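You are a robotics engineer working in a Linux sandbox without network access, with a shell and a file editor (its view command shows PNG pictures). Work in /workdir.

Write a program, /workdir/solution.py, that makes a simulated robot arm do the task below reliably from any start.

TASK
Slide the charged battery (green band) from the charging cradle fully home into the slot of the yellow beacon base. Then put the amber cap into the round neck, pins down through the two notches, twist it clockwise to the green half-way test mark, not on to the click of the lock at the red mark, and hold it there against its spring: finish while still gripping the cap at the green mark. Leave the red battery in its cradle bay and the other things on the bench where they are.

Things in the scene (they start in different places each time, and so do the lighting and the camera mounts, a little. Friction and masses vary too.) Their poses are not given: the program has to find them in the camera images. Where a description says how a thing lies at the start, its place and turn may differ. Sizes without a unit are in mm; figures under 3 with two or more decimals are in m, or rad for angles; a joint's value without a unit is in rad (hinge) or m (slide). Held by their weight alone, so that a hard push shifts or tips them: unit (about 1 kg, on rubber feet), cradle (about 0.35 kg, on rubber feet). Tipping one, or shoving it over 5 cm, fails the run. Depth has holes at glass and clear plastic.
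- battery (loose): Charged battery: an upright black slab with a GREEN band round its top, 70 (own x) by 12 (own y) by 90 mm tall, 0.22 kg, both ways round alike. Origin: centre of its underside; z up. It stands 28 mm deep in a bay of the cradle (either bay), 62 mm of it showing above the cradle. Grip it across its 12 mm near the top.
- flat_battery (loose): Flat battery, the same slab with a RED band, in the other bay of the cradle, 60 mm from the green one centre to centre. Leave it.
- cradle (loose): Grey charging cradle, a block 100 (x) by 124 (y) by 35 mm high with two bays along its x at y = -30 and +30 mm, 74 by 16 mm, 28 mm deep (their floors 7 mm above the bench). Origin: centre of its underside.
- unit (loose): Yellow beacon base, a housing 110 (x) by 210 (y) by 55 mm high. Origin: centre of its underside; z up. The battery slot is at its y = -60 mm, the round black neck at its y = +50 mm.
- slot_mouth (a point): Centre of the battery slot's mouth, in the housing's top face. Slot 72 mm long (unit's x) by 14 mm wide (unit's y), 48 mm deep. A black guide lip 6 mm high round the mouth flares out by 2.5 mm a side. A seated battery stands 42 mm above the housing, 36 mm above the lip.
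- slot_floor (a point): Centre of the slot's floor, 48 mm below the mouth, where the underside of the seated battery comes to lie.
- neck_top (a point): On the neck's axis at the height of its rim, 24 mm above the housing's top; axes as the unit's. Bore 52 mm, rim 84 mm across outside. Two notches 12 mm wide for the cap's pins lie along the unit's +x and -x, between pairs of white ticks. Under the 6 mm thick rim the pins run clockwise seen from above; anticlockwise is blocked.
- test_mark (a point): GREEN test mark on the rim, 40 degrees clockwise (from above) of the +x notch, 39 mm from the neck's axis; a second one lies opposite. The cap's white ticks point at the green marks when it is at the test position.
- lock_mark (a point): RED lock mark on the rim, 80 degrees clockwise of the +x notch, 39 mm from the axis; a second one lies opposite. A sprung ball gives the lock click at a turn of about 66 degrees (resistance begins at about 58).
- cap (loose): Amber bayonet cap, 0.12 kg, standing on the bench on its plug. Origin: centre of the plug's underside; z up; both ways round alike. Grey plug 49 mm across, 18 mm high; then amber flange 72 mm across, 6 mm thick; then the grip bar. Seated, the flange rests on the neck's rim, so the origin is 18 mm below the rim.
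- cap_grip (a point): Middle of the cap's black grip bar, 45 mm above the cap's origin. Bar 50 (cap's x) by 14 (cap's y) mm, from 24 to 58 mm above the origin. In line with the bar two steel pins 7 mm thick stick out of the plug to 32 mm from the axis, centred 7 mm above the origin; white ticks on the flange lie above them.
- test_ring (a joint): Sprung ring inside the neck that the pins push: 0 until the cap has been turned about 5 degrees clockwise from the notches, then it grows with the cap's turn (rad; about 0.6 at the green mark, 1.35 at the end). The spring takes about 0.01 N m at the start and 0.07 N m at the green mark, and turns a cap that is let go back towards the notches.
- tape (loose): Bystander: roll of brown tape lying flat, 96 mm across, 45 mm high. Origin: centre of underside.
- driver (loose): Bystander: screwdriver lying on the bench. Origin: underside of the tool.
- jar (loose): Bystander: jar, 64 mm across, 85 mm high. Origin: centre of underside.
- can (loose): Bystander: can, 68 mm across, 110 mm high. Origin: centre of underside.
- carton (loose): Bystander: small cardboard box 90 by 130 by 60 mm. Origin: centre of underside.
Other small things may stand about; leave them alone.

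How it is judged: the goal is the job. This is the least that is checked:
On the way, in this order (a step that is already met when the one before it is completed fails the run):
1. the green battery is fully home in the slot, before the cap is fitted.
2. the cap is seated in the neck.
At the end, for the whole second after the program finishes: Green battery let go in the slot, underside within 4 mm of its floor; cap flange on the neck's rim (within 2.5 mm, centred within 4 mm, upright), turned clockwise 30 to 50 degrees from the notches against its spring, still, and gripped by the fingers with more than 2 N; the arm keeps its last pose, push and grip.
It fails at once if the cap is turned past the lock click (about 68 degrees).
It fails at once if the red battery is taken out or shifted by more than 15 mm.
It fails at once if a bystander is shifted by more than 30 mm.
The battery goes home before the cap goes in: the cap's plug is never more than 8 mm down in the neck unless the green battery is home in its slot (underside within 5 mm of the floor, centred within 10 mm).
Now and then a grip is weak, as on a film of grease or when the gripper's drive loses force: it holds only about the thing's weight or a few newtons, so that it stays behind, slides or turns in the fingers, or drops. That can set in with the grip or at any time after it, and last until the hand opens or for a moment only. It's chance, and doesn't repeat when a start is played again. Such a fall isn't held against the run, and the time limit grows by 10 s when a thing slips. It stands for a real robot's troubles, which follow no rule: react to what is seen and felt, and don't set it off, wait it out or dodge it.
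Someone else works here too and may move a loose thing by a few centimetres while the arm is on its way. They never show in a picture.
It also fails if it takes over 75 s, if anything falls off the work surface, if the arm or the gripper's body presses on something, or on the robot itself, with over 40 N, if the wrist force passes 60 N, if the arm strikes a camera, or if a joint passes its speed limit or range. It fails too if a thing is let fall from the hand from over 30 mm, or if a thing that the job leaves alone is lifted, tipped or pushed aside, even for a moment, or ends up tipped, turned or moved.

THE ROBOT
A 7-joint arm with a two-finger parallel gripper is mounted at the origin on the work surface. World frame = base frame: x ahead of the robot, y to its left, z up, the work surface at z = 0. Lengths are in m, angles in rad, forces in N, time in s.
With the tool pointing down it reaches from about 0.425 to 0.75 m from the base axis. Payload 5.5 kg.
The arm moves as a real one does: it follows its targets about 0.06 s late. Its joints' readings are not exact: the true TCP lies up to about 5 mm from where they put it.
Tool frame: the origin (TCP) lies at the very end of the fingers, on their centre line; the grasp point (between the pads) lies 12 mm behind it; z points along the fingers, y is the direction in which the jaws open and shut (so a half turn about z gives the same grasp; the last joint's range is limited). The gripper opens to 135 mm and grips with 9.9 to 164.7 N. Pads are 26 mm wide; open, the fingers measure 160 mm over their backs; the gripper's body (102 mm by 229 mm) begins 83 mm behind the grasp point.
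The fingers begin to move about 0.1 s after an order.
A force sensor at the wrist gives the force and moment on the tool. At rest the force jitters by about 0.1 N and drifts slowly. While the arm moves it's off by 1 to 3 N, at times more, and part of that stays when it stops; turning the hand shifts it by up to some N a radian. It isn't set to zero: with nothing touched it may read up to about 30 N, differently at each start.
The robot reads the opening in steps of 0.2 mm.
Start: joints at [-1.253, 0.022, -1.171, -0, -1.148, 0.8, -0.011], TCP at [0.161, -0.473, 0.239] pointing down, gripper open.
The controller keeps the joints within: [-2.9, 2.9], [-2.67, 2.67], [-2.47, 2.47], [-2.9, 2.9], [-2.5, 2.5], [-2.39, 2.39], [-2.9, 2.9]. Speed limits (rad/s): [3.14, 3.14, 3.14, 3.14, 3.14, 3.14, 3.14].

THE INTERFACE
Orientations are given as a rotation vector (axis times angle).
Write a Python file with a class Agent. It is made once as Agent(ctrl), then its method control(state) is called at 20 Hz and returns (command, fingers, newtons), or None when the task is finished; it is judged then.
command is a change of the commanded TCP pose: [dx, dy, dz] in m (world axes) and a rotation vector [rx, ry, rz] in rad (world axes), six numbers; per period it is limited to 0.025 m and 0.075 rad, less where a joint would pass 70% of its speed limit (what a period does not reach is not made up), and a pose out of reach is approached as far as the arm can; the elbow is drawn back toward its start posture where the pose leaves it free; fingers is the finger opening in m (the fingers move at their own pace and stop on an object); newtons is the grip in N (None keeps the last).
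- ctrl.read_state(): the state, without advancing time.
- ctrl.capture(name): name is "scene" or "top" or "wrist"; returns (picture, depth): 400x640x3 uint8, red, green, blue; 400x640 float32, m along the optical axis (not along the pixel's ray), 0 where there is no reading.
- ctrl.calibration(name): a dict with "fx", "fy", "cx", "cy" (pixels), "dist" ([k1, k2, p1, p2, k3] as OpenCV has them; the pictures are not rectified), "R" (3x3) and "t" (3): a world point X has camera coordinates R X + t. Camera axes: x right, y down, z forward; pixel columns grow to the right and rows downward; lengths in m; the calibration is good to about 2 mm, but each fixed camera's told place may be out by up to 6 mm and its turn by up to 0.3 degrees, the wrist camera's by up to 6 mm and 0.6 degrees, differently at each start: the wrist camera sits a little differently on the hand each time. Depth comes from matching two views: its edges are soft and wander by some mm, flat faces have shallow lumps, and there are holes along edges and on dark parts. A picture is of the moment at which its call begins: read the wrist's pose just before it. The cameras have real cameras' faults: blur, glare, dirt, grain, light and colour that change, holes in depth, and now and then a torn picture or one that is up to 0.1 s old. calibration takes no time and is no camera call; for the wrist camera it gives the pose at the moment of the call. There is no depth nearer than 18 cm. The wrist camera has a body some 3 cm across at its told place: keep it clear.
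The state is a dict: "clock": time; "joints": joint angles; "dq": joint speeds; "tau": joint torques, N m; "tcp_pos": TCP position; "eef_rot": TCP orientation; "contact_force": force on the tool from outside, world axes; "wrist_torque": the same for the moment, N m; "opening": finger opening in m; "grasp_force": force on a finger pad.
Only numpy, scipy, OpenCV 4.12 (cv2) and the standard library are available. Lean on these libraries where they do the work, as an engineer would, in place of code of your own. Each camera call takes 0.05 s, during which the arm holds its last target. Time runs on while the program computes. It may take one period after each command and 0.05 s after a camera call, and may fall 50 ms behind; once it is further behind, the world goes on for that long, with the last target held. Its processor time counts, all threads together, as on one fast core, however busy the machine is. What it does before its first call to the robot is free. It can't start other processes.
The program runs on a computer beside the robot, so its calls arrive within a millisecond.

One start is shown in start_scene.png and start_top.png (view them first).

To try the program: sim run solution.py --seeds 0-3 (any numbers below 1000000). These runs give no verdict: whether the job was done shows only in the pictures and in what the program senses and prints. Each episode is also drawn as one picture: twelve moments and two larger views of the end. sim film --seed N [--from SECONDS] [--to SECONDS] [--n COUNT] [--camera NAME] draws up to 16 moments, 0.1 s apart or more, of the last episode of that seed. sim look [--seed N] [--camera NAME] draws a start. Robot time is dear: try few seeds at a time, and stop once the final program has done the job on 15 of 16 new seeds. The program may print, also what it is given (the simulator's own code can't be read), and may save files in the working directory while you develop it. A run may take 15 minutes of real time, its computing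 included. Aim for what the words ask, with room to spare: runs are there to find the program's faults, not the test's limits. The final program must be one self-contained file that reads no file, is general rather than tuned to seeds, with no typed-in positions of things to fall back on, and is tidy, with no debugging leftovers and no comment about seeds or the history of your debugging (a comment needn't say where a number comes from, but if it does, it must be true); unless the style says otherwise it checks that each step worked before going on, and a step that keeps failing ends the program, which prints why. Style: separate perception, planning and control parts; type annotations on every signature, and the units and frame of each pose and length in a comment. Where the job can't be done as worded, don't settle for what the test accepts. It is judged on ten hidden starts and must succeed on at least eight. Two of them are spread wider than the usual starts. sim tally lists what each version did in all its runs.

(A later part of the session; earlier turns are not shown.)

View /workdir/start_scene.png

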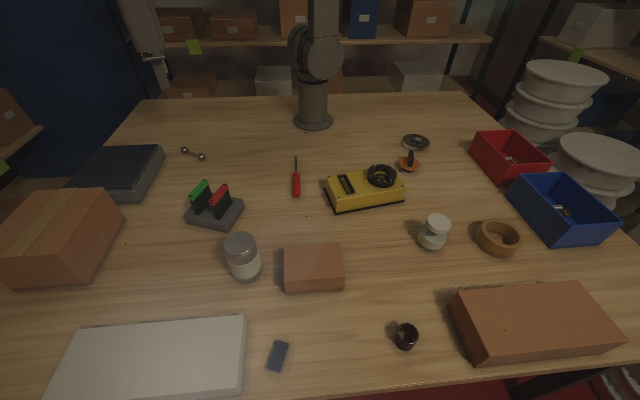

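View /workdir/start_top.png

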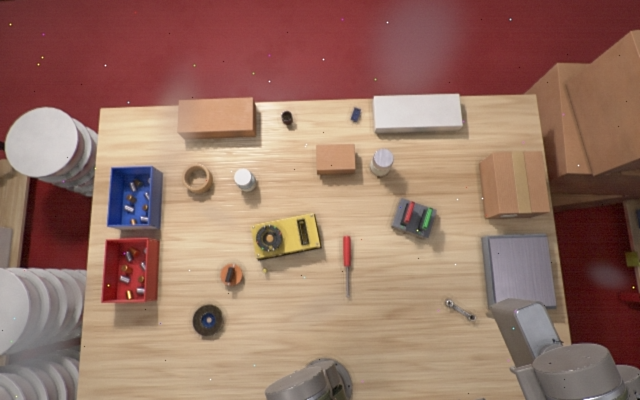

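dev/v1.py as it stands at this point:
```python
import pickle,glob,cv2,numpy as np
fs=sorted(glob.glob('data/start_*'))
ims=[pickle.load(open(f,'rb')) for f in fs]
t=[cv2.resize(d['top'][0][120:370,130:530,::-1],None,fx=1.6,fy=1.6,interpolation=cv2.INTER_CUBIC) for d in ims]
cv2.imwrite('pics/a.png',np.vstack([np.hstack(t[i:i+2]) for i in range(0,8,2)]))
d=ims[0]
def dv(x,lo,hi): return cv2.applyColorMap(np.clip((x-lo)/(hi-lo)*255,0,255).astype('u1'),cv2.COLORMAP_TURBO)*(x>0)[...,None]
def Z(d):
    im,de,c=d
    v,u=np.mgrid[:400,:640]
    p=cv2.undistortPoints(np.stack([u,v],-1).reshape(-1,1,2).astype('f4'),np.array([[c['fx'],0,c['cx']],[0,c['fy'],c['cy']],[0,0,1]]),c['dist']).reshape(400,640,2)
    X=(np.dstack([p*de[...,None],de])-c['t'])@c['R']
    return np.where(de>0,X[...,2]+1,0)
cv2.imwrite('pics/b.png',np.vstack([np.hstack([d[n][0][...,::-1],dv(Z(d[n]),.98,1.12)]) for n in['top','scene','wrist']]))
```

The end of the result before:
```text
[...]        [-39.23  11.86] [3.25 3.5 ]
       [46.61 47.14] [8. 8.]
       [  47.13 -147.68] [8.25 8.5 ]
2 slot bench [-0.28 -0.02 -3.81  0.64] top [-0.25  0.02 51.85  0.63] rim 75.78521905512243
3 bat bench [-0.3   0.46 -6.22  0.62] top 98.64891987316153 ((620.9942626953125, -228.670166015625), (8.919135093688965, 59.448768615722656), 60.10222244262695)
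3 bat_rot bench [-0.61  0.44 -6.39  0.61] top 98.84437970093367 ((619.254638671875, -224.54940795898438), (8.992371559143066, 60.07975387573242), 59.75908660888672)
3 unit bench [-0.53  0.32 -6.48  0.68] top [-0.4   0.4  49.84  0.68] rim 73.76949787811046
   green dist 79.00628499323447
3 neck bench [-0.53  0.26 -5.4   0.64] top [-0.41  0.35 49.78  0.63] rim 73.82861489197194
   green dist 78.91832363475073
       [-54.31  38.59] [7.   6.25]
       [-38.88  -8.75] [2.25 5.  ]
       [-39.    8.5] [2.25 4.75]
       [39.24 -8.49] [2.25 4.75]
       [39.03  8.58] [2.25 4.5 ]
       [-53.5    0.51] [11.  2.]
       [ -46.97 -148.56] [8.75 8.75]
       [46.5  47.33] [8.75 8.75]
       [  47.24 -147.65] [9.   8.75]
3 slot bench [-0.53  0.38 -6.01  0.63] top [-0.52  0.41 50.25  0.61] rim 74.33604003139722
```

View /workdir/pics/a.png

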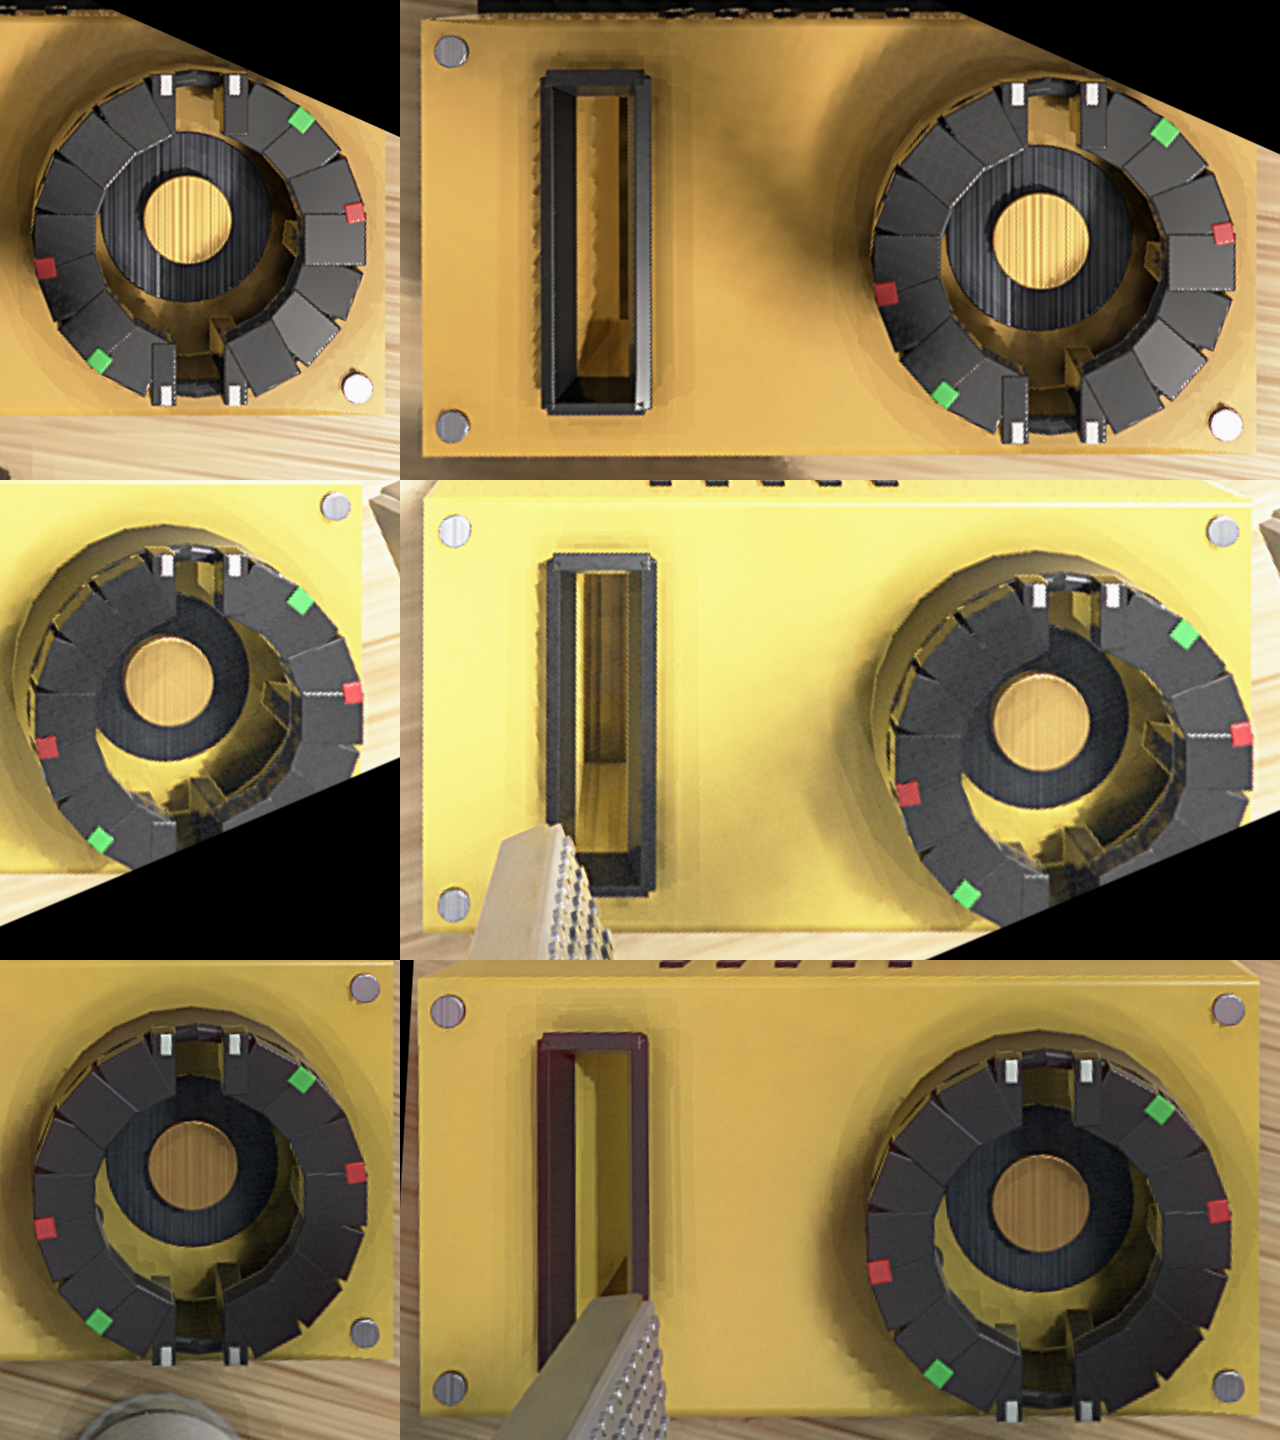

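```bash
cd /workdir; cat > dev/p1_head.py <<'E'
"""Put the charged battery into the beacon base, then fit the cap and hold it at the test mark.

Conventions: lengths in m, angles in rad, forces in N, times in s.  A Pose is a 4x4 matrix that
takes points from a thing's own frame to the world (robot base) frame, unless its comment names
another frame.  The file has four parts: geometry, perception, planning and control.
"""
from __future__ import annotations

import itertools
from dataclasses import dataclass, field
from functools import cached_property
from typing import Any, Callable, Generator, Optional, TypeVar

import cv2
import numpy as np
from scipy.optimize import least_squares
from scipy.spatial.transform import Rotation

cv2.setNumThreads(1)

T = TypeVar("T")
Array = np.ndarray
Pose = np.ndarray
Steps = Generator[Array, None, T]  # yields one arm command per period and returns a result

# ======================================================================================
# Geometry
# ======================================================================================

# Heights above the unit's underside and places in the unit's frame, m.
HOUSING_TOP = 0.055
LIP_TOP = 0.061
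RIM_TOP = 0.079
SLOT_FLOOR = np.array([0.0, -0.060, 0.007])
NECK_TOP = np.array([0.0, 0.050, RIM_TOP])

# Battery, in its own frame, m.  The green plate lies on its top face.
BATTERY_SIZE = np.array([0.070, 0.012, 0.090])
PLATE_LENGTH = 0.060
PLATE_WIDTH = 0.009
PLATE_HEIGHT = 0.0905

# Cap, in its own frame, m.
PLUG_HEIGHT = 0.018
FLANGE_TOP = 0.024
FLANGE_RADIUS = 0.036
BAR_TOP = 0.058
BAR_WIDTH = 0.014
TEST_TURN = np.radians(40.0)  # clockwise from the notches, rad


def make_pose(position: Any = (0.0, 0.0, 0.0), rotvec: Any = (0.0, 0.0, 0.0)) -> Pose:
    """Pose from a position (m) and a rotation vector (rad), both in the parent frame."""
    pose = np.eye(4)
    pose[:3, :3] = cv2.Rodrigues(np.array(rotvec, float))[0]
    pose[:3, 3] = position
    return pose


def upright(position: Any, yaw: float) -> Pose:
    """Pose at a position (m), turned by yaw (rad) about the parent frame's z."""
    return make_pose(position, (0.0, 0.0, yaw))


def shifted(pose: Pose, offset: Any) -> Pose:
    """The pose moved by an offset (m, parent frame)."""
    return make_pose(offset) @ pose


def transform(pose: Pose, points: Array) -> Array:
    """Points (..., 3; m) from the pose's own frame to its parent frame."""
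    return points @ pose[:3, :3].T + pose[:3, 3]


def between(start: Pose, end: Pose) -> Array:
    """Shift (m) and rotation vector (rad), in the parent's axes, that take start to end."""
    turn = Rotation.from_matrix(end[:3, :3] @ start[:3, :3].T).as_rotvec()
    return np.r_[end[:3, 3] - start[:3, 3], turn]


def displaced(pose: Pose, step: Array) -> Pose:
    """The pose after a shift (m) and a turn about its own origin (rad), in the parent's axes."""
    result = make_pose(pose[:3, 3] + step[:3], step[3:])
    result[:3, :3] = result[:3, :3] @ pose[:3, :3]
    return result


def yaw_of(pose: Pose) -> float:
    """Heading of the pose's x axis in the parent frame, rad."""
    return float(np.arctan2(pose[1, 0], pose[0, 0]))


def wrap(angle: float, period: float = 2 * np.pi) -> float:
    """The angle (rad) brought within half a period of zero."""
    return (angle + period / 2) % period - period / 2


E
cat > dev/p2_perc.py <<'E'
# ======================================================================================
# Perception
# ======================================================================================

@dataclass
class View:
    """One picture with its depth and the camera's pose."""

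    rgb: Array  # float32, 0 to 255
    depth: Array  # m along the optical axis, 0 where there is no reading
    matrix: Array  # 3x3 intrinsics, pixels
    dist: Array  # OpenCV distortion coefficients
    camera: Pose  # camera frame to world
    tool: Pose  # tool frame to world when the picture was taken

    def project(self, points: Array, camera: Optional[Pose] = None) -> Array:
        """Pixels (..., 2) of world points (..., 3; m), as seen from this or a given camera pose."""
        local = transform(np.linalg.inv(self.camera if camera is None else camera), points)
        x, y = local[..., 0] / local[..., 2], local[..., 1] / local[..., 2]
        k1, k2, p1, p2, k3 = self.dist
        r2 = x * x + y * y
        radial = 1 + r2 * (k1 + r2 * (k2 + r2 * k3))
        bent = np.stack([x * radial + 2 * p1 * x * y + p2 * (r2 + 2 * x * x),
                         y * radial + 2 * p2 * x * y + p1 * (r2 + 2 * y * y)], axis=-1)
        return bent * np.diag(self.matrix)[:2] + self.matrix[:2, 2]

    def rays(self, pixels: Array) -> Array:
        """World directions (n, 3) through pixels (n, 2), of unit length along the optical axis."""
        if len(pixels) == 0:
            return np.zeros((0, 3))
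        flat = cv2.undistortPoints(np.array(pixels, float).reshape(-1, 1, 2), self.matrix, self.dist)
        return np.c_[flat[:, 0], np.ones(len(flat))] @ self.camera[:3, :3].T

    def points(self, mask: Array) -> Array:
        """World points (n, 3; m) of the masked pixels that have depth."""
        rows, cols = np.nonzero((mask > 0) & (self.depth > 0))
        return self.camera[:3, 3] + self.rays(np.c_[cols, rows]) * self.depth[rows, cols, None]

    def on_plane(self, pixels: Array, plane: Pose) -> Array:
        """Where the pixels' rays meet the xy plane of a pose, in that pose's frame (n, 2; m)."""
        eye = transform(np.linalg.inv(plane), self.camera[:3, 3])
        rays = self.rays(pixels) @ plane[:3, :3]
        return (eye - rays * (eye[2] / rays[:, 2:]))[:, :2]

    def sample(self, image: Array, points: Array) -> Array:
        """The image's values at a grid of world points (h, w, 3; m), 0 outside the picture."""
        return cv2.remap(image, self.project(points).astype(np.float32), None, cv2.INTER_LINEAR)

    @cached_property
    def height(self) -> Array:
        """World z of each pixel (m), -1 where there is no depth."""
        rows, cols = self.depth.shape
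        coarse = np.meshgrid(np.arange(3.5, cols, 8), np.arange(3.5, rows, 8))
        slope = self.rays(np.stack(coarse, axis=-1).reshape(-1, 2))[:, 2].reshape(coarse[0].shape)
        slope = cv2.resize(slope.astype(np.float32), (cols, rows))
        return np.where(self.depth > 0, self.camera[2, 3] + slope * self.depth, -1).astype(np.float32)


def plane_grid(plane: Pose, half_x: float, half_y: float, cell: float) -> tuple[Array, Array]:
    """A grid on a pose's xy plane (sizes in m): its local xy (h, w, 2) and world points (h, w, 3)."""
    xs = np.arange(-round(half_x / cell), round(half_x / cell) + 1) * cell
    ys = np.arange(-round(half_y / cell), round(half_y / cell) + 1) * cell
    local = np.stack(np.meshgrid(xs, ys, indexing="ij"), axis=-1)
    return local, local @ plane[:3, :2].T + plane[:3, 3]


def greenness(rgb: Array) -> Array:
    """Excess of green over the other channels, as a share of the brightness."""
    return (rgb[..., 1] - np.maximum(rgb[..., 0], rgb[..., 2])) / (rgb[..., 1] + 30)


def redness(rgb: Array) -> Array:
    """Excess of red over the other channels, as a share of the brightness."""
    return (rgb[..., 0] - np.maximum(rgb[..., 1], rgb[..., 2])) / (rgb[..., 0] + 30)


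def whiteness(rgb: Array) -> Array:
    """Level of the weakest channel, 0 to 1."""
    return np.minimum(np.minimum(rgb[..., 0], rgb[..., 1]), rgb[..., 2]) / 255


def greyness(rgb: Array) -> Array:
    """Blue as a share of green: high on steel, low on yellow."""
    return rgb[..., 2] / (rgb[..., 1] + 10)


def blobs(mask: Array, least: int) -> list[Array]:
    """Masks of the connected parts of at least so many pixels, the largest first."""
    _, labels, stats, _ = cv2.connectedComponentsWithStats(mask.astype(np.uint8))
    areas = stats[1:, cv2.CC_STAT_AREA]
    return [labels == i + 1 for i in np.argsort(-areas)[:12] if areas[i] >= least]


def pixels_of(mask: Array) -> Array:
    """Columns and rows (n, 2) of a mask's pixels."""
    return np.argwhere(mask)[:, ::-1]


def morph(mask: Array, operation: int, size: int) -> Array:
    """An OpenCV morphology with a disc of the given diameter in pixels."""
    disc = cv2.getStructuringElement(cv2.MORPH_ELLIPSE, (size, size))
    return cv2.morphologyEx(mask.astype(np.uint8), operation, disc) > 0


def long_axis(points: Array) -> float:
    """Heading (rad) along which points (n, 2; m) spread most."""
    (xx, xy), (_, yy) = np.cov(points.T)
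    return 0.5 * float(np.arctan2(2 * xy, xx - yy))


# ---------------------------------------------------------------- overview of the bench

class Overview:
    """Rough poses (good to about 1 cm) of the things on the bench, from a fixed camera."""

    CELL = 0.004  # m
    REACH = (0.33, 0.85)  # distances from the base axis that are searched, m
    WOOD = np.array([200.0, 170.0, 135.0], np.float32)  # colour to which the bench is balanced

    def __init__(self, view: View) -> None:
        self.view = view
        _, points = self._grid(0.0)
        heights = view.sample(view.height, points)
        bare = (np.abs(heights) < 0.015) & self._in_reach(points)
        self.bench = float(np.median(heights[bare]))  # the bench's world z as this camera has it, m
        wood = np.median(view.sample(view.rgb, points)[bare], axis=0)
        self.rgb = cv2.GaussianBlur(view.rgb * (self.WOOD / wood), (3, 3), 0.6)

    def _grid(self, z: float) -> tuple[Array, Array]:
        """Grid over the work area at world height z (m)."""
        return plane_grid(make_pose((0.52, 0.0, z)), 0.36, 0.60, self.CELL)

    def _in_reach(self, points: Array) -> Array:
        """Which world points (m) lie in the searched ring."""
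        radius = np.hypot(points[..., 0], points[..., 1])
        return (radius > self.REACH[0]) & (radius < self.REACH[1])

    def _slice(self, height: float) -> tuple[Array, Array, Array]:
        """World points, colours and heights above the bench on a level so high above it (m)."""
        _, points = self._grid(self.bench + height)
        heights = self.view.sample(cv2.medianBlur(self.view.height, 3), points) - self.bench
        return points, self.view.sample(self.rgb, points), heights

    def _peak(self, score: Array, points: Array) -> tuple[float, Array]:
        """The best score within reach and its place on the bench (world, m)."""
        best = np.unravel_index(np.argmax(np.where(self._in_reach(points), score, -9)), score.shape)
        return float(score[best]), np.r_[points[best][:2], 0.0]

    def unit(self) -> Optional[Pose]:
        """The unit: a yellow rectangle at the housing's height with a round gap at the neck."""
        points, rgb, heights = self._slice(HOUSING_TOP)
        yellow = np.clip(((rgb[..., 1] - rgb[..., 2]) / (rgb[..., 1] + rgb[..., 2] + 10) - 0.15) / 0.1, 0, 1)
        face = (yellow * (np.abs(heights - HOUSING_TOP) < 0.02)).astype(np.float32)
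        best, pose = 0.35, None
        for yaw in np.radians(np.arange(0, 360, 10)):
            local = plane_grid(upright((0, 0, 0), -yaw), 0.14, 0.14, self.CELL)[1]
            x, y = np.abs(local[..., 0]), local[..., 1]
            neck = np.hypot(x, y - NECK_TOP[1]) < 0.042
            slot = (x < 0.04) & (np.abs(y - SLOT_FLOOR[1]) < 0.011)
            top = (x < 0.055) & (np.abs(y) < 0.105) & ~neck & ~slot
            around = (x < 0.075) & (np.abs(y) < 0.125) & ~top
            kernel = (top / top.sum() - around / around.sum()).astype(np.float32)
            score, place = self._peak(cv2.filter2D(face, -1, kernel), points)
            if score > best:
                best, pose = score, upright(place, yaw)
        return pose

    def battery(self) -> Optional[Pose]:
        """The charged battery's green top: its centre, with x along its length."""
        for blob in blobs((greenness(self.rgb) > 0.08) & (np.abs(self.view.height - 0.06) < 0.09), 15):
            points = self.view.points(blob)
            centre = np.median(points, axis=0)
            if self._in_reach(centre):
                level = self.view.on_plane(pixels_of(blob), make_pose(centre))
                return upright(centre - (0, 0, self.bench), long_axis(level))
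        return None

    def cap(self) -> Optional[Pose]:
        """The cap's place: a low amber disc with a dark, raised middle.  Its turn is not found."""
        points, rgb, heights = self._slice(FLANGE_TOP)
        hue, saturation, value = cv2.split(cv2.cvtColor(rgb, cv2.COLOR_RGB2HSV))
        amber = (np.clip((saturation - 0.40) / 0.12, 0, 1) * np.clip((29 - hue) / 4, 0, 1)
                 * (hue > 9) * (heights < 0.05))
        dark = (value < 110) & (heights > 0.015)
        radius = np.linalg.norm(plane_grid(np.eye(4), 0.06, 0.06, self.CELL)[0], axis=-1)

        def mean(image: Array, inner: float, outer: float) -> Array:
            """Mean of the image over a ring (radii in m) round each cell."""
            ring = ((radius >= inner) & (radius < outer)).astype(np.float32)
            return cv2.filter2D(image.astype(np.float32), -1, ring / ring.sum())

        disc = mean(amber, 0.012, FLANGE_RADIUS) - mean(amber, 0.042, 0.058)
        score, place = self._peak(disc * (0.5 + mean(dark, 0.0, 0.016)), points)
        return make_pose(place) if score > 0.12 else None


# ---------------------------------------------------------------- the unit, from the wrist

@dataclass(frozen=True)
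class Landmark:
    """A small patch of distinct colour on the unit."""

    place: Array  # centre in the unit's frame, m
    area: float  # m^2
    colour: Callable[[Array], Array]
    contrast: float  # least rise of that colour over the surroundings


def rim_mark(turn_degrees: float, colour: Callable[[Array], Array]) -> Landmark:
    """The square mark so many degrees clockwise of the +x notch."""
    turn = np.radians(turn_degrees)
    return Landmark(NECK_TOP + (0.039 * np.cos(turn), -0.039 * np.sin(turn), 0.0007), 25e-6, colour, 0.12)


SIGNS = list(itertools.product((-1, 1), repeat=2))
RIM_MARKS = [rim_mark(40, greenness), rim_mark(220, greenness), rim_mark(80, redness), rim_mark(260, redness)]
TICKS = [Landmark(NECK_TOP + (0.039 * i, 0.0085 * j, 0.0007), 15e-6, whiteness, 0.12) for i, j in SIGNS]
SCREWS = [Landmark(np.array([0.047 * i, 0.097 * j, 0.056]), 52e-6, greyness, 0.15) for i, j in SIGNS]


@dataclass
class UnitSighting:
    """The unit's pose in one view and the landmarks that bear it out."""

    view: View
    pose: Pose
    places: Array  # (n, 3), unit's frame, m
    pixels: Array  # (n, 2)


def find_landmark(view: View, unit: Pose, mark: Landmark) -> Optional[Array]:
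    """The pixel of a landmark's centre, if it shows whole within 3 mm of where the pose puts it."""
    cell = 0.0003  # m
    local, points = plane_grid(unit @ make_pose(mark.place), 0.0075, 0.0075, cell)
    patch = view.sample(view.rgb, points)
    level = cv2.GaussianBlur(mark.colour(patch), (0, 0), 1.0)
    near = np.linalg.norm(local, axis=-1) < 0.004
    high, low = np.percentile(level[near], 88), np.percentile(level, 40)
    if high - low < mark.contrast:
        return None
    for blob in blobs(morph(level > (high + low) / 2, cv2.MORPH_OPEN, 5), int(0.6 * mark.area / cell**2)):
        whole = patch[morph(blob, cv2.MORPH_DILATE, 5)].max(axis=1).min() > 0
        centred = np.linalg.norm(local[blob].mean(axis=0)) < 0.003
        if whole and centred and blob.sum() * cell**2 < 1.45 * mark.area:
            return view.project(points[blob].mean(axis=0))
    return None


def track_unit(view: View, guess: Pose) -> Optional[UnitSighting]:
    """Refine a pose that is good to about 3 mm; its tilt is kept."""
    pose = guess
    for _ in range(2):
        found = [(mark.place, find_landmark(view, pose, mark)) for mark in RIM_MARKS + TICKS + SCREWS]
        found = [pair for pair in found if pair[1] is not None]
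        if len(found) < 4:
            return None
        places, pixels = (np.array(column) for column in zip(*found))

        def errors(step: Array) -> Array:
            """Pixel errors after a shift (m) and a turn (rad) in the unit's frame."""
            seen = view.project(transform(pose @ upright(step[:3], step[3]), places))
            return np.r_[(seen - pixels).ravel(), step[2] / 0.004]

        fit = least_squares(errors, np.zeros(4), x_scale=0.001, loss="soft_l1", f_scale=0.5)
        pose = pose @ upright(fit.x[:3], fit.x[3])
    good = np.linalg.norm(fit.fun[:-1].reshape(-1, 2), axis=1) < 1.6
    return UnitSighting(view, pose, places[good], pixels[good]) if good.sum() >= 4 else None


def find_unit(view: View, guess: Pose) -> Optional[UnitSighting]:
    """The unit, which may be some cm and up to a quarter turn away from the guess."""
    best = track_unit(view, guess)
    if best is not None and len(best.places) >= 6:
        return best
    at_rim = np.abs(cv2.medianBlur(view.height, 5) - guess[2, 3] - RIM_TOP) < 0.02
    spots = []  # colour and world point (m) of each blob that may be a rim mark
    for colour in (greenness, redness):
        for blob in blobs((colour(view.rgb) > 0.22) & at_rim, 20):
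            if blob.sum() < 300:
                spots.append((colour, view.points(blob)))
    spots = [(colour, np.median(points, axis=0)) for colour, points in spots if len(points)]
    tried: list[Pose] = []
    for (colour_a, a), (colour_b, b) in itertools.combinations(spots, 2):
        for mark_a, mark_b in itertools.permutations(RIM_MARKS, 2):
            seen, known = (b - a) @ guess[:3, :3], mark_b.place - mark_a.place
            turn = wrap(np.arctan2(seen[1], seen[0]) - np.arctan2(known[1], known[0]))
            if ((mark_a.colour, mark_b.colour) != (colour_a, colour_b) or abs(turn) > np.pi / 2
                    or abs(np.linalg.norm(seen) - np.linalg.norm(known)) > 0.003):
                continue
            pose = guess @ upright((0, 0, 0), turn)
            pose = shifted(pose, (a + b) / 2 - transform(pose, (mark_a.place + mark_b.place) / 2))
            if any(np.linalg.norm(between(pose, other)[:3]) < 0.001 for other in tried):
                continue
            tried.append(pose)
            sighting = track_unit(view, pose)
            if sighting is not None and (best is None or len(sighting.places) > len(best.places)):
                best = sighting
                if len(best.places) >= 6:
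                    return best
    return best


@dataclass
class WristCalibration:
    """Corrections to what the robot tells about its wrist camera."""

    mount: Pose = field(default_factory=lambda: np.eye(4))  # true camera frame to told camera frame
    depth_scale: float = 1.0


def calibrate_wrist(sightings: list[UnitSighting]) -> Optional[tuple[WristCalibration, Pose]]:
    """Hand-eye calibration from uncorrected views of the unit with the hand at different turns.

    Returns the corrections and the unit's pose, or None if the views disagree.
    """
    first = sightings[0].pose
    spread = np.r_[[0.003] * 3, [0.005] * 3, [1.0] * 3, 0.01, 0.01, 1.0]  # expected sizes, m and rad

    def errors(x: Array) -> Array:
        """Pixel errors for a mount correction x[:6] and a change of the unit's pose x[6:]."""
        mount, unit = make_pose(x[:3], x[3:6]), first @ make_pose(x[6:9], x[9:])
        parts = [(s.view.project(transform(unit, s.places), s.view.camera @ mount) - s.pixels).ravel()
                 for s in sightings]
        return np.concatenate(parts + [0.7 * x / spread])

    fit = least_squares(errors, np.zeros(12), x_scale=0.001, loss="soft_l1", f_scale=0.7)
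    if np.sqrt(np.mean(fit.fun[:-12] ** 2)) > 1.0:
        return None
    mount, unit = make_pose(fit.x[:3], fit.x[3:6]), first @ make_pose(fit.x[6:9], fit.x[9:])
    bare = plane_grid(unit @ make_pose((0.0, -0.02, HOUSING_TOP)), 0.04, 0.012, 0.002)[1]
    ratios = []
    for sighting in sightings:
        view = sighting.view
        camera = view.camera @ mount
        read = cv2.remap(view.depth, view.project(bare, camera).astype(np.float32), None, cv2.INTER_NEAREST)
        ratios.append((read / transform(np.linalg.inv(camera), bare)[..., 2])[read > 0])
    return WristCalibration(mount, 1 / float(np.median(np.concatenate(ratios)))), unit


# ---------------------------------------------------------------- battery and cap, from the wrist

def find_battery(view: View) -> Optional[Pose]:
    """A battery that stands upright with its whole green plate in view."""
    green = greenness(view.rgb)
    rough = green > 0.12
    if rough.sum() < 300:
        return None
    level = view.rgb[..., 1] - np.maximum(view.rgb[..., 0], view.rgb[..., 2])
    for blob in blobs(morph(rough & (level > 0.55 * np.percentile(level[rough], 75)), cv2.MORPH_OPEN, 7), 300):
        points = view.points(morph(blob, cv2.MORPH_ERODE, 5))
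        if len(points) < 50:
            continue
        top = make_pose((0.0, 0.0, np.median(points[:, 2])))
        flat = view.on_plane(pixels_of(blob), top)
        centre, sides, degrees = cv2.minAreaRect(flat.astype(np.float32))
        if abs(max(sides) - PLATE_LENGTH) < 0.004 and abs(min(sides) - PLATE_WIDTH) < 0.003:
            return upright((*centre, top[2, 3] - PLATE_HEIGHT), long_axis(flat))
    return None


def flange_outline(view: View, plane: Pose) -> Optional[tuple[Array, float]]:
    """Fit the flange's circle on a plane whose origin is within 6 mm of its centre.

    Returns the centre (m, the plane's frame) and the share of the circle that was seen.
    """
    turns = np.radians(np.arange(0, 360, 4))
    spokes = np.c_[np.cos(turns), np.sin(turns)]
    eye = transform(np.linalg.inv(plane), view.camera[:3, 3])
    colour = cv2.GaussianBlur(redness(view.rgb), (0, 0), 0.8)
    centre = np.zeros(2)
    for reach in (0.008, 0.003):
        radii = FLANGE_RADIUS + np.arange(-reach, reach, 0.0002)
        # Where the flange's side faces the camera, the outline is its lower edge.
        drop = np.where(spokes @ (eye[:2] - centre) > FLANGE_RADIUS, PLUG_HEIGHT - FLANGE_TOP, 0.0)
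        local = centre + spokes[:, None] * radii[None, :, None]
        local = np.dstack([local, np.broadcast_to(drop[:, None], local.shape[:2])])
        profile = view.sample(colour, transform(plane, local))
        fall = profile[:, :-6] - profile[:, 6:]
        index = np.argmax(fall, axis=1)
        rows = np.arange(len(turns))
        clear = (fall[rows, index] > 0.05) & (profile[rows, index + 6] != 0)
        if clear.sum() < 15:
            return None
        edge = local[rows, index + 3, :2][clear]
        fit = least_squares(lambda c: np.linalg.norm(edge - c, axis=1) - FLANGE_RADIUS, centre,
                            x_scale=0.001, loss="cauchy", f_scale=0.0004)
        centre = fit.x
    return centre, float(np.sum(np.abs(fit.fun) < 0.0008)) / len(turns)


def find_cap(view: View, guess: Pose) -> Optional[Pose]:
    """The cap standing upright within some cm of the guess, at about the guess's height."""
    above = view.height - guess[2, 3]
    bar_level = morph(np.abs(above - BAR_TOP) < 0.012, cv2.MORPH_OPEN, 5)
    for blob in blobs(bar_level & (redness(view.rgb) < 0.25), 500):
        points = view.points(blob)
        points = points[points[:, 2] > np.percentile(points[:, 2], 70) - 0.003]
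        centre, sides, _ = cv2.minAreaRect(points[:, :2].astype(np.float32))
        if not (0.040 < max(sides) < 0.062 and 0.008 < min(sides) < 0.024):
            continue
        plane = upright((*centre, np.median(points[:, 2]) - BAR_TOP + FLANGE_TOP), long_axis(points[:, :2]))
        local, grid = plane_grid(plane, 0.03, 0.03, 0.002)
        lift = view.sample(view.height, grid)[np.linalg.norm(local, axis=-1) < 0.03] - plane[2, 3]
        if np.mean(np.abs(lift) < 0.004) < 0.25:
            continue
        plane = shifted(plane, (0.0, 0.0, np.median(lift[np.abs(lift) < 0.004])))
        outline = flange_outline(view, plane)
        if outline is not None and outline[1] > 0.4:
            return plane @ make_pose((*outline[0], -FLANGE_TOP))
    return None


E
cat > dev/t1.py <<'E'
import pickle,glob,time,sys
exec(open('dev/p1_head.py').read()+open('dev/p2_perc.py').read())
np.set_printoptions(precision=2,suppress=True,linewidth=170)
def mk(im,de,c,st):
    cam=np.eye(4); cam[:3,:3]=c['R'].T; cam[:3,3]=-c['R'].T@c['t']
    return View(im.astype('f4'),de,np.array([[c['fx'],0,c['cx']],[0,c['fy'],c['cy']],[0,0,1]]),c['dist'],cam,make_pose(st['tcp_pos'],st['eef_rot']))
def sh(p): return None if p is None else np.r_[p[:3,3]*1e3,np.degrees(yaw_of(p))]
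if __name__=='__main__':
  U=[]
  for f in sorted(glob.glob('data/start_*')):
    d=pickle.load(open(f,'rb'))
    for n in ['top','scene']:
        t=time.time(); o=Overview(mk(*d[n],d['st'])); print(n,sh(o.unit()),sh(o.battery()),sh(o.cap()),round(time.time()-t,2))
  for f in sorted(glob.glob('data/sv_*')):
    S={s[0]:mk(*s[1:]) for s in pickle.load(open(f,'rb'))[0]}
    for t in ['closed','bat','bat_rot']: print(t,sh(find_battery(S[t])))
    for t in ['cap_hi','cap']: print(t,sh(find_cap(S[t],np.eye(4))))
    g=upright((*S['unit'].tool[:2,3],0),0)
    for t in ['unit','neck','slot']:
        t0=time.time(); s=find_unit(S[t],g); print(t,s and (sh(s.pose),len(s.places),np.abs(s.view.project(transform(s.pose,s.places))-s.pixels).mean()),round(time.time()-t0,3))
E
python3 dev/t1.py
```

```text
top [608.   0.   0.  10.] [ 579.52 -260.6    79.57  -18.61] [536. 336.   0.   0.] 0.96
scene [620.   4.   0.  10.] [ 582.65 -253.59   91.48  -17.66] [540. 340.   0.   0.] 0.91
top [524.  44.   0. -10.] [ 631.18 -231.94   69.02  -31.93] [496. 408.   0.   0.] 0.75
scene [528.  40.   0. -10.] [ 620.34 -227.12   89.58  -26.58] [484. 412.   0.   0.] 0.75
top [500.  84.   0. -20.] [ 466.99 -224.05   80.09   27.46] [420. 264.   0.   0.] 0.72
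scene [508.  76.   0. -20.] [ 471.68 -220.71   90.41   22.53] [412. 260.   0.   0.] 0.72
top [624. 100.   0.  10.] [ 483.36 -269.28   83.45  -15.68] [408. 356.   0.   0.] 0.71
scene None [ 498.07 -277.03   91.63   -9.22] [836. -64.   0.   0.] 0.71
top [664. -88.   0.   0.] [ 506.18 -201.67   79.54   -7.88] [404. 312.   0.   0.] 0.73
scene None [ 520.58 -198.52   92.64   -2.88] [416. 308.   0.   0.] 0.71
top [460. 140.   0. -10.] [ 450.69 -339.07   76.38  -31.84] [616. 268.   0.   0.] 0.71
scene [476. 132.   0. -10.] [ 461.51 -337.69   91.52  -25.08] [624. 264.   0.   0.] 0.71
top [452.  16.   0. -10.] [ 394.2  -241.34   79.76    7.99] [584. 328.   0.   0.] 0.7
scene [472.  12.   0. -10.] [ 392.25 -237.23   83.23   10.43] [588. 328.   0.   0.] 0.72
top [580.  12.   0. -20.] [ 515.15 -345.52   84.32  -11.92] [476. 360.   0.   0.] 0.72
scene None [ 525.23 -340.94   92.72   -7.83] [480. 356.   0.   0.] 0.71
closed [ 573.04 -254.82    6.98  -20.38]
bat [ 573.08 -254.57    6.84  -20.44]
bat_rot [ 573.99 -256.24    6.76  -20.46]
cap_hi None
cap None
unit (array([590.16,  24.45,  -0.56,   8.92]), 11, np.float64(0.2829161904121849)) 0.092
neck (array([590.22,  24.47,  -0.04,   8.92]), 11, np.float64(0.32606486242092364)) 0.096
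slot None 0.036
closed [ 460.17 -221.31    8.73   25.95]
bat [ 459.86 -221.14    8.25   25.95]
bat_rot [ 458.37 -221.73    8.24   25.66]
cap_hi [409.46 259.27   2.08 -35.42]
cap [410.66 260.64   1.4  -37.32]
unit (array([497.04,  81.73,  -1.61, -16.39]), 12, np.float64(0.22306743092317008)) 0.091
neck (array([497.05,  81.78,  -0.56, -16.3 ]), 9, np.float64(0.25481168512801133)) 0.09
slot None 0.026
closed [ 486.69 -282.37    3.99  -14.17]
bat [ 486.75 -282.29    4.19  -14.18]
bat_rot [ 490.68 -279.1     4.21  -14.4 ]
cap_hi [409.77 338.24  -3.43  60.55]
cap [409.83 338.67  -3.04  58.73]
unit (array([627.22,  85.21,  -1.99,  15.59]), 12, np.float64(0.1886269946841832)) 0.093
neck (array([627.21,  85.22,  -1.69,  15.62]), 11, np.float64(0.2505980402349369)) 0.094
slot (array([627.05,  85.49,  -2.05,  15.5 ]), 6, np.float64(0.14516229690835658)) 0.094
closed [ 620.97 -228.11    1.8   -29.78]
bat [ 620.96 -228.66    2.03  -30.04]
bat_rot [ 619.24 -224.57    2.02  -30.28]
cap_hi [489.4  408.49  -5.89 -78.35]
cap [489.59 408.18  -5.4  -79.69]
unit (array([516.88,  40.55,  -3.14,  -5.86]), 12, np.float64(0.28226725917359136)) 0.095
neck (array([533.74,  30.85,  -3.56,  -5.87]), 12, np.float64(0.3900583462877562)) 0.093
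slot (array([534.04,  31.6 ,  -3.15,  -5.94]), 6, np.float64(0.3644877652308824)) 0.087
```

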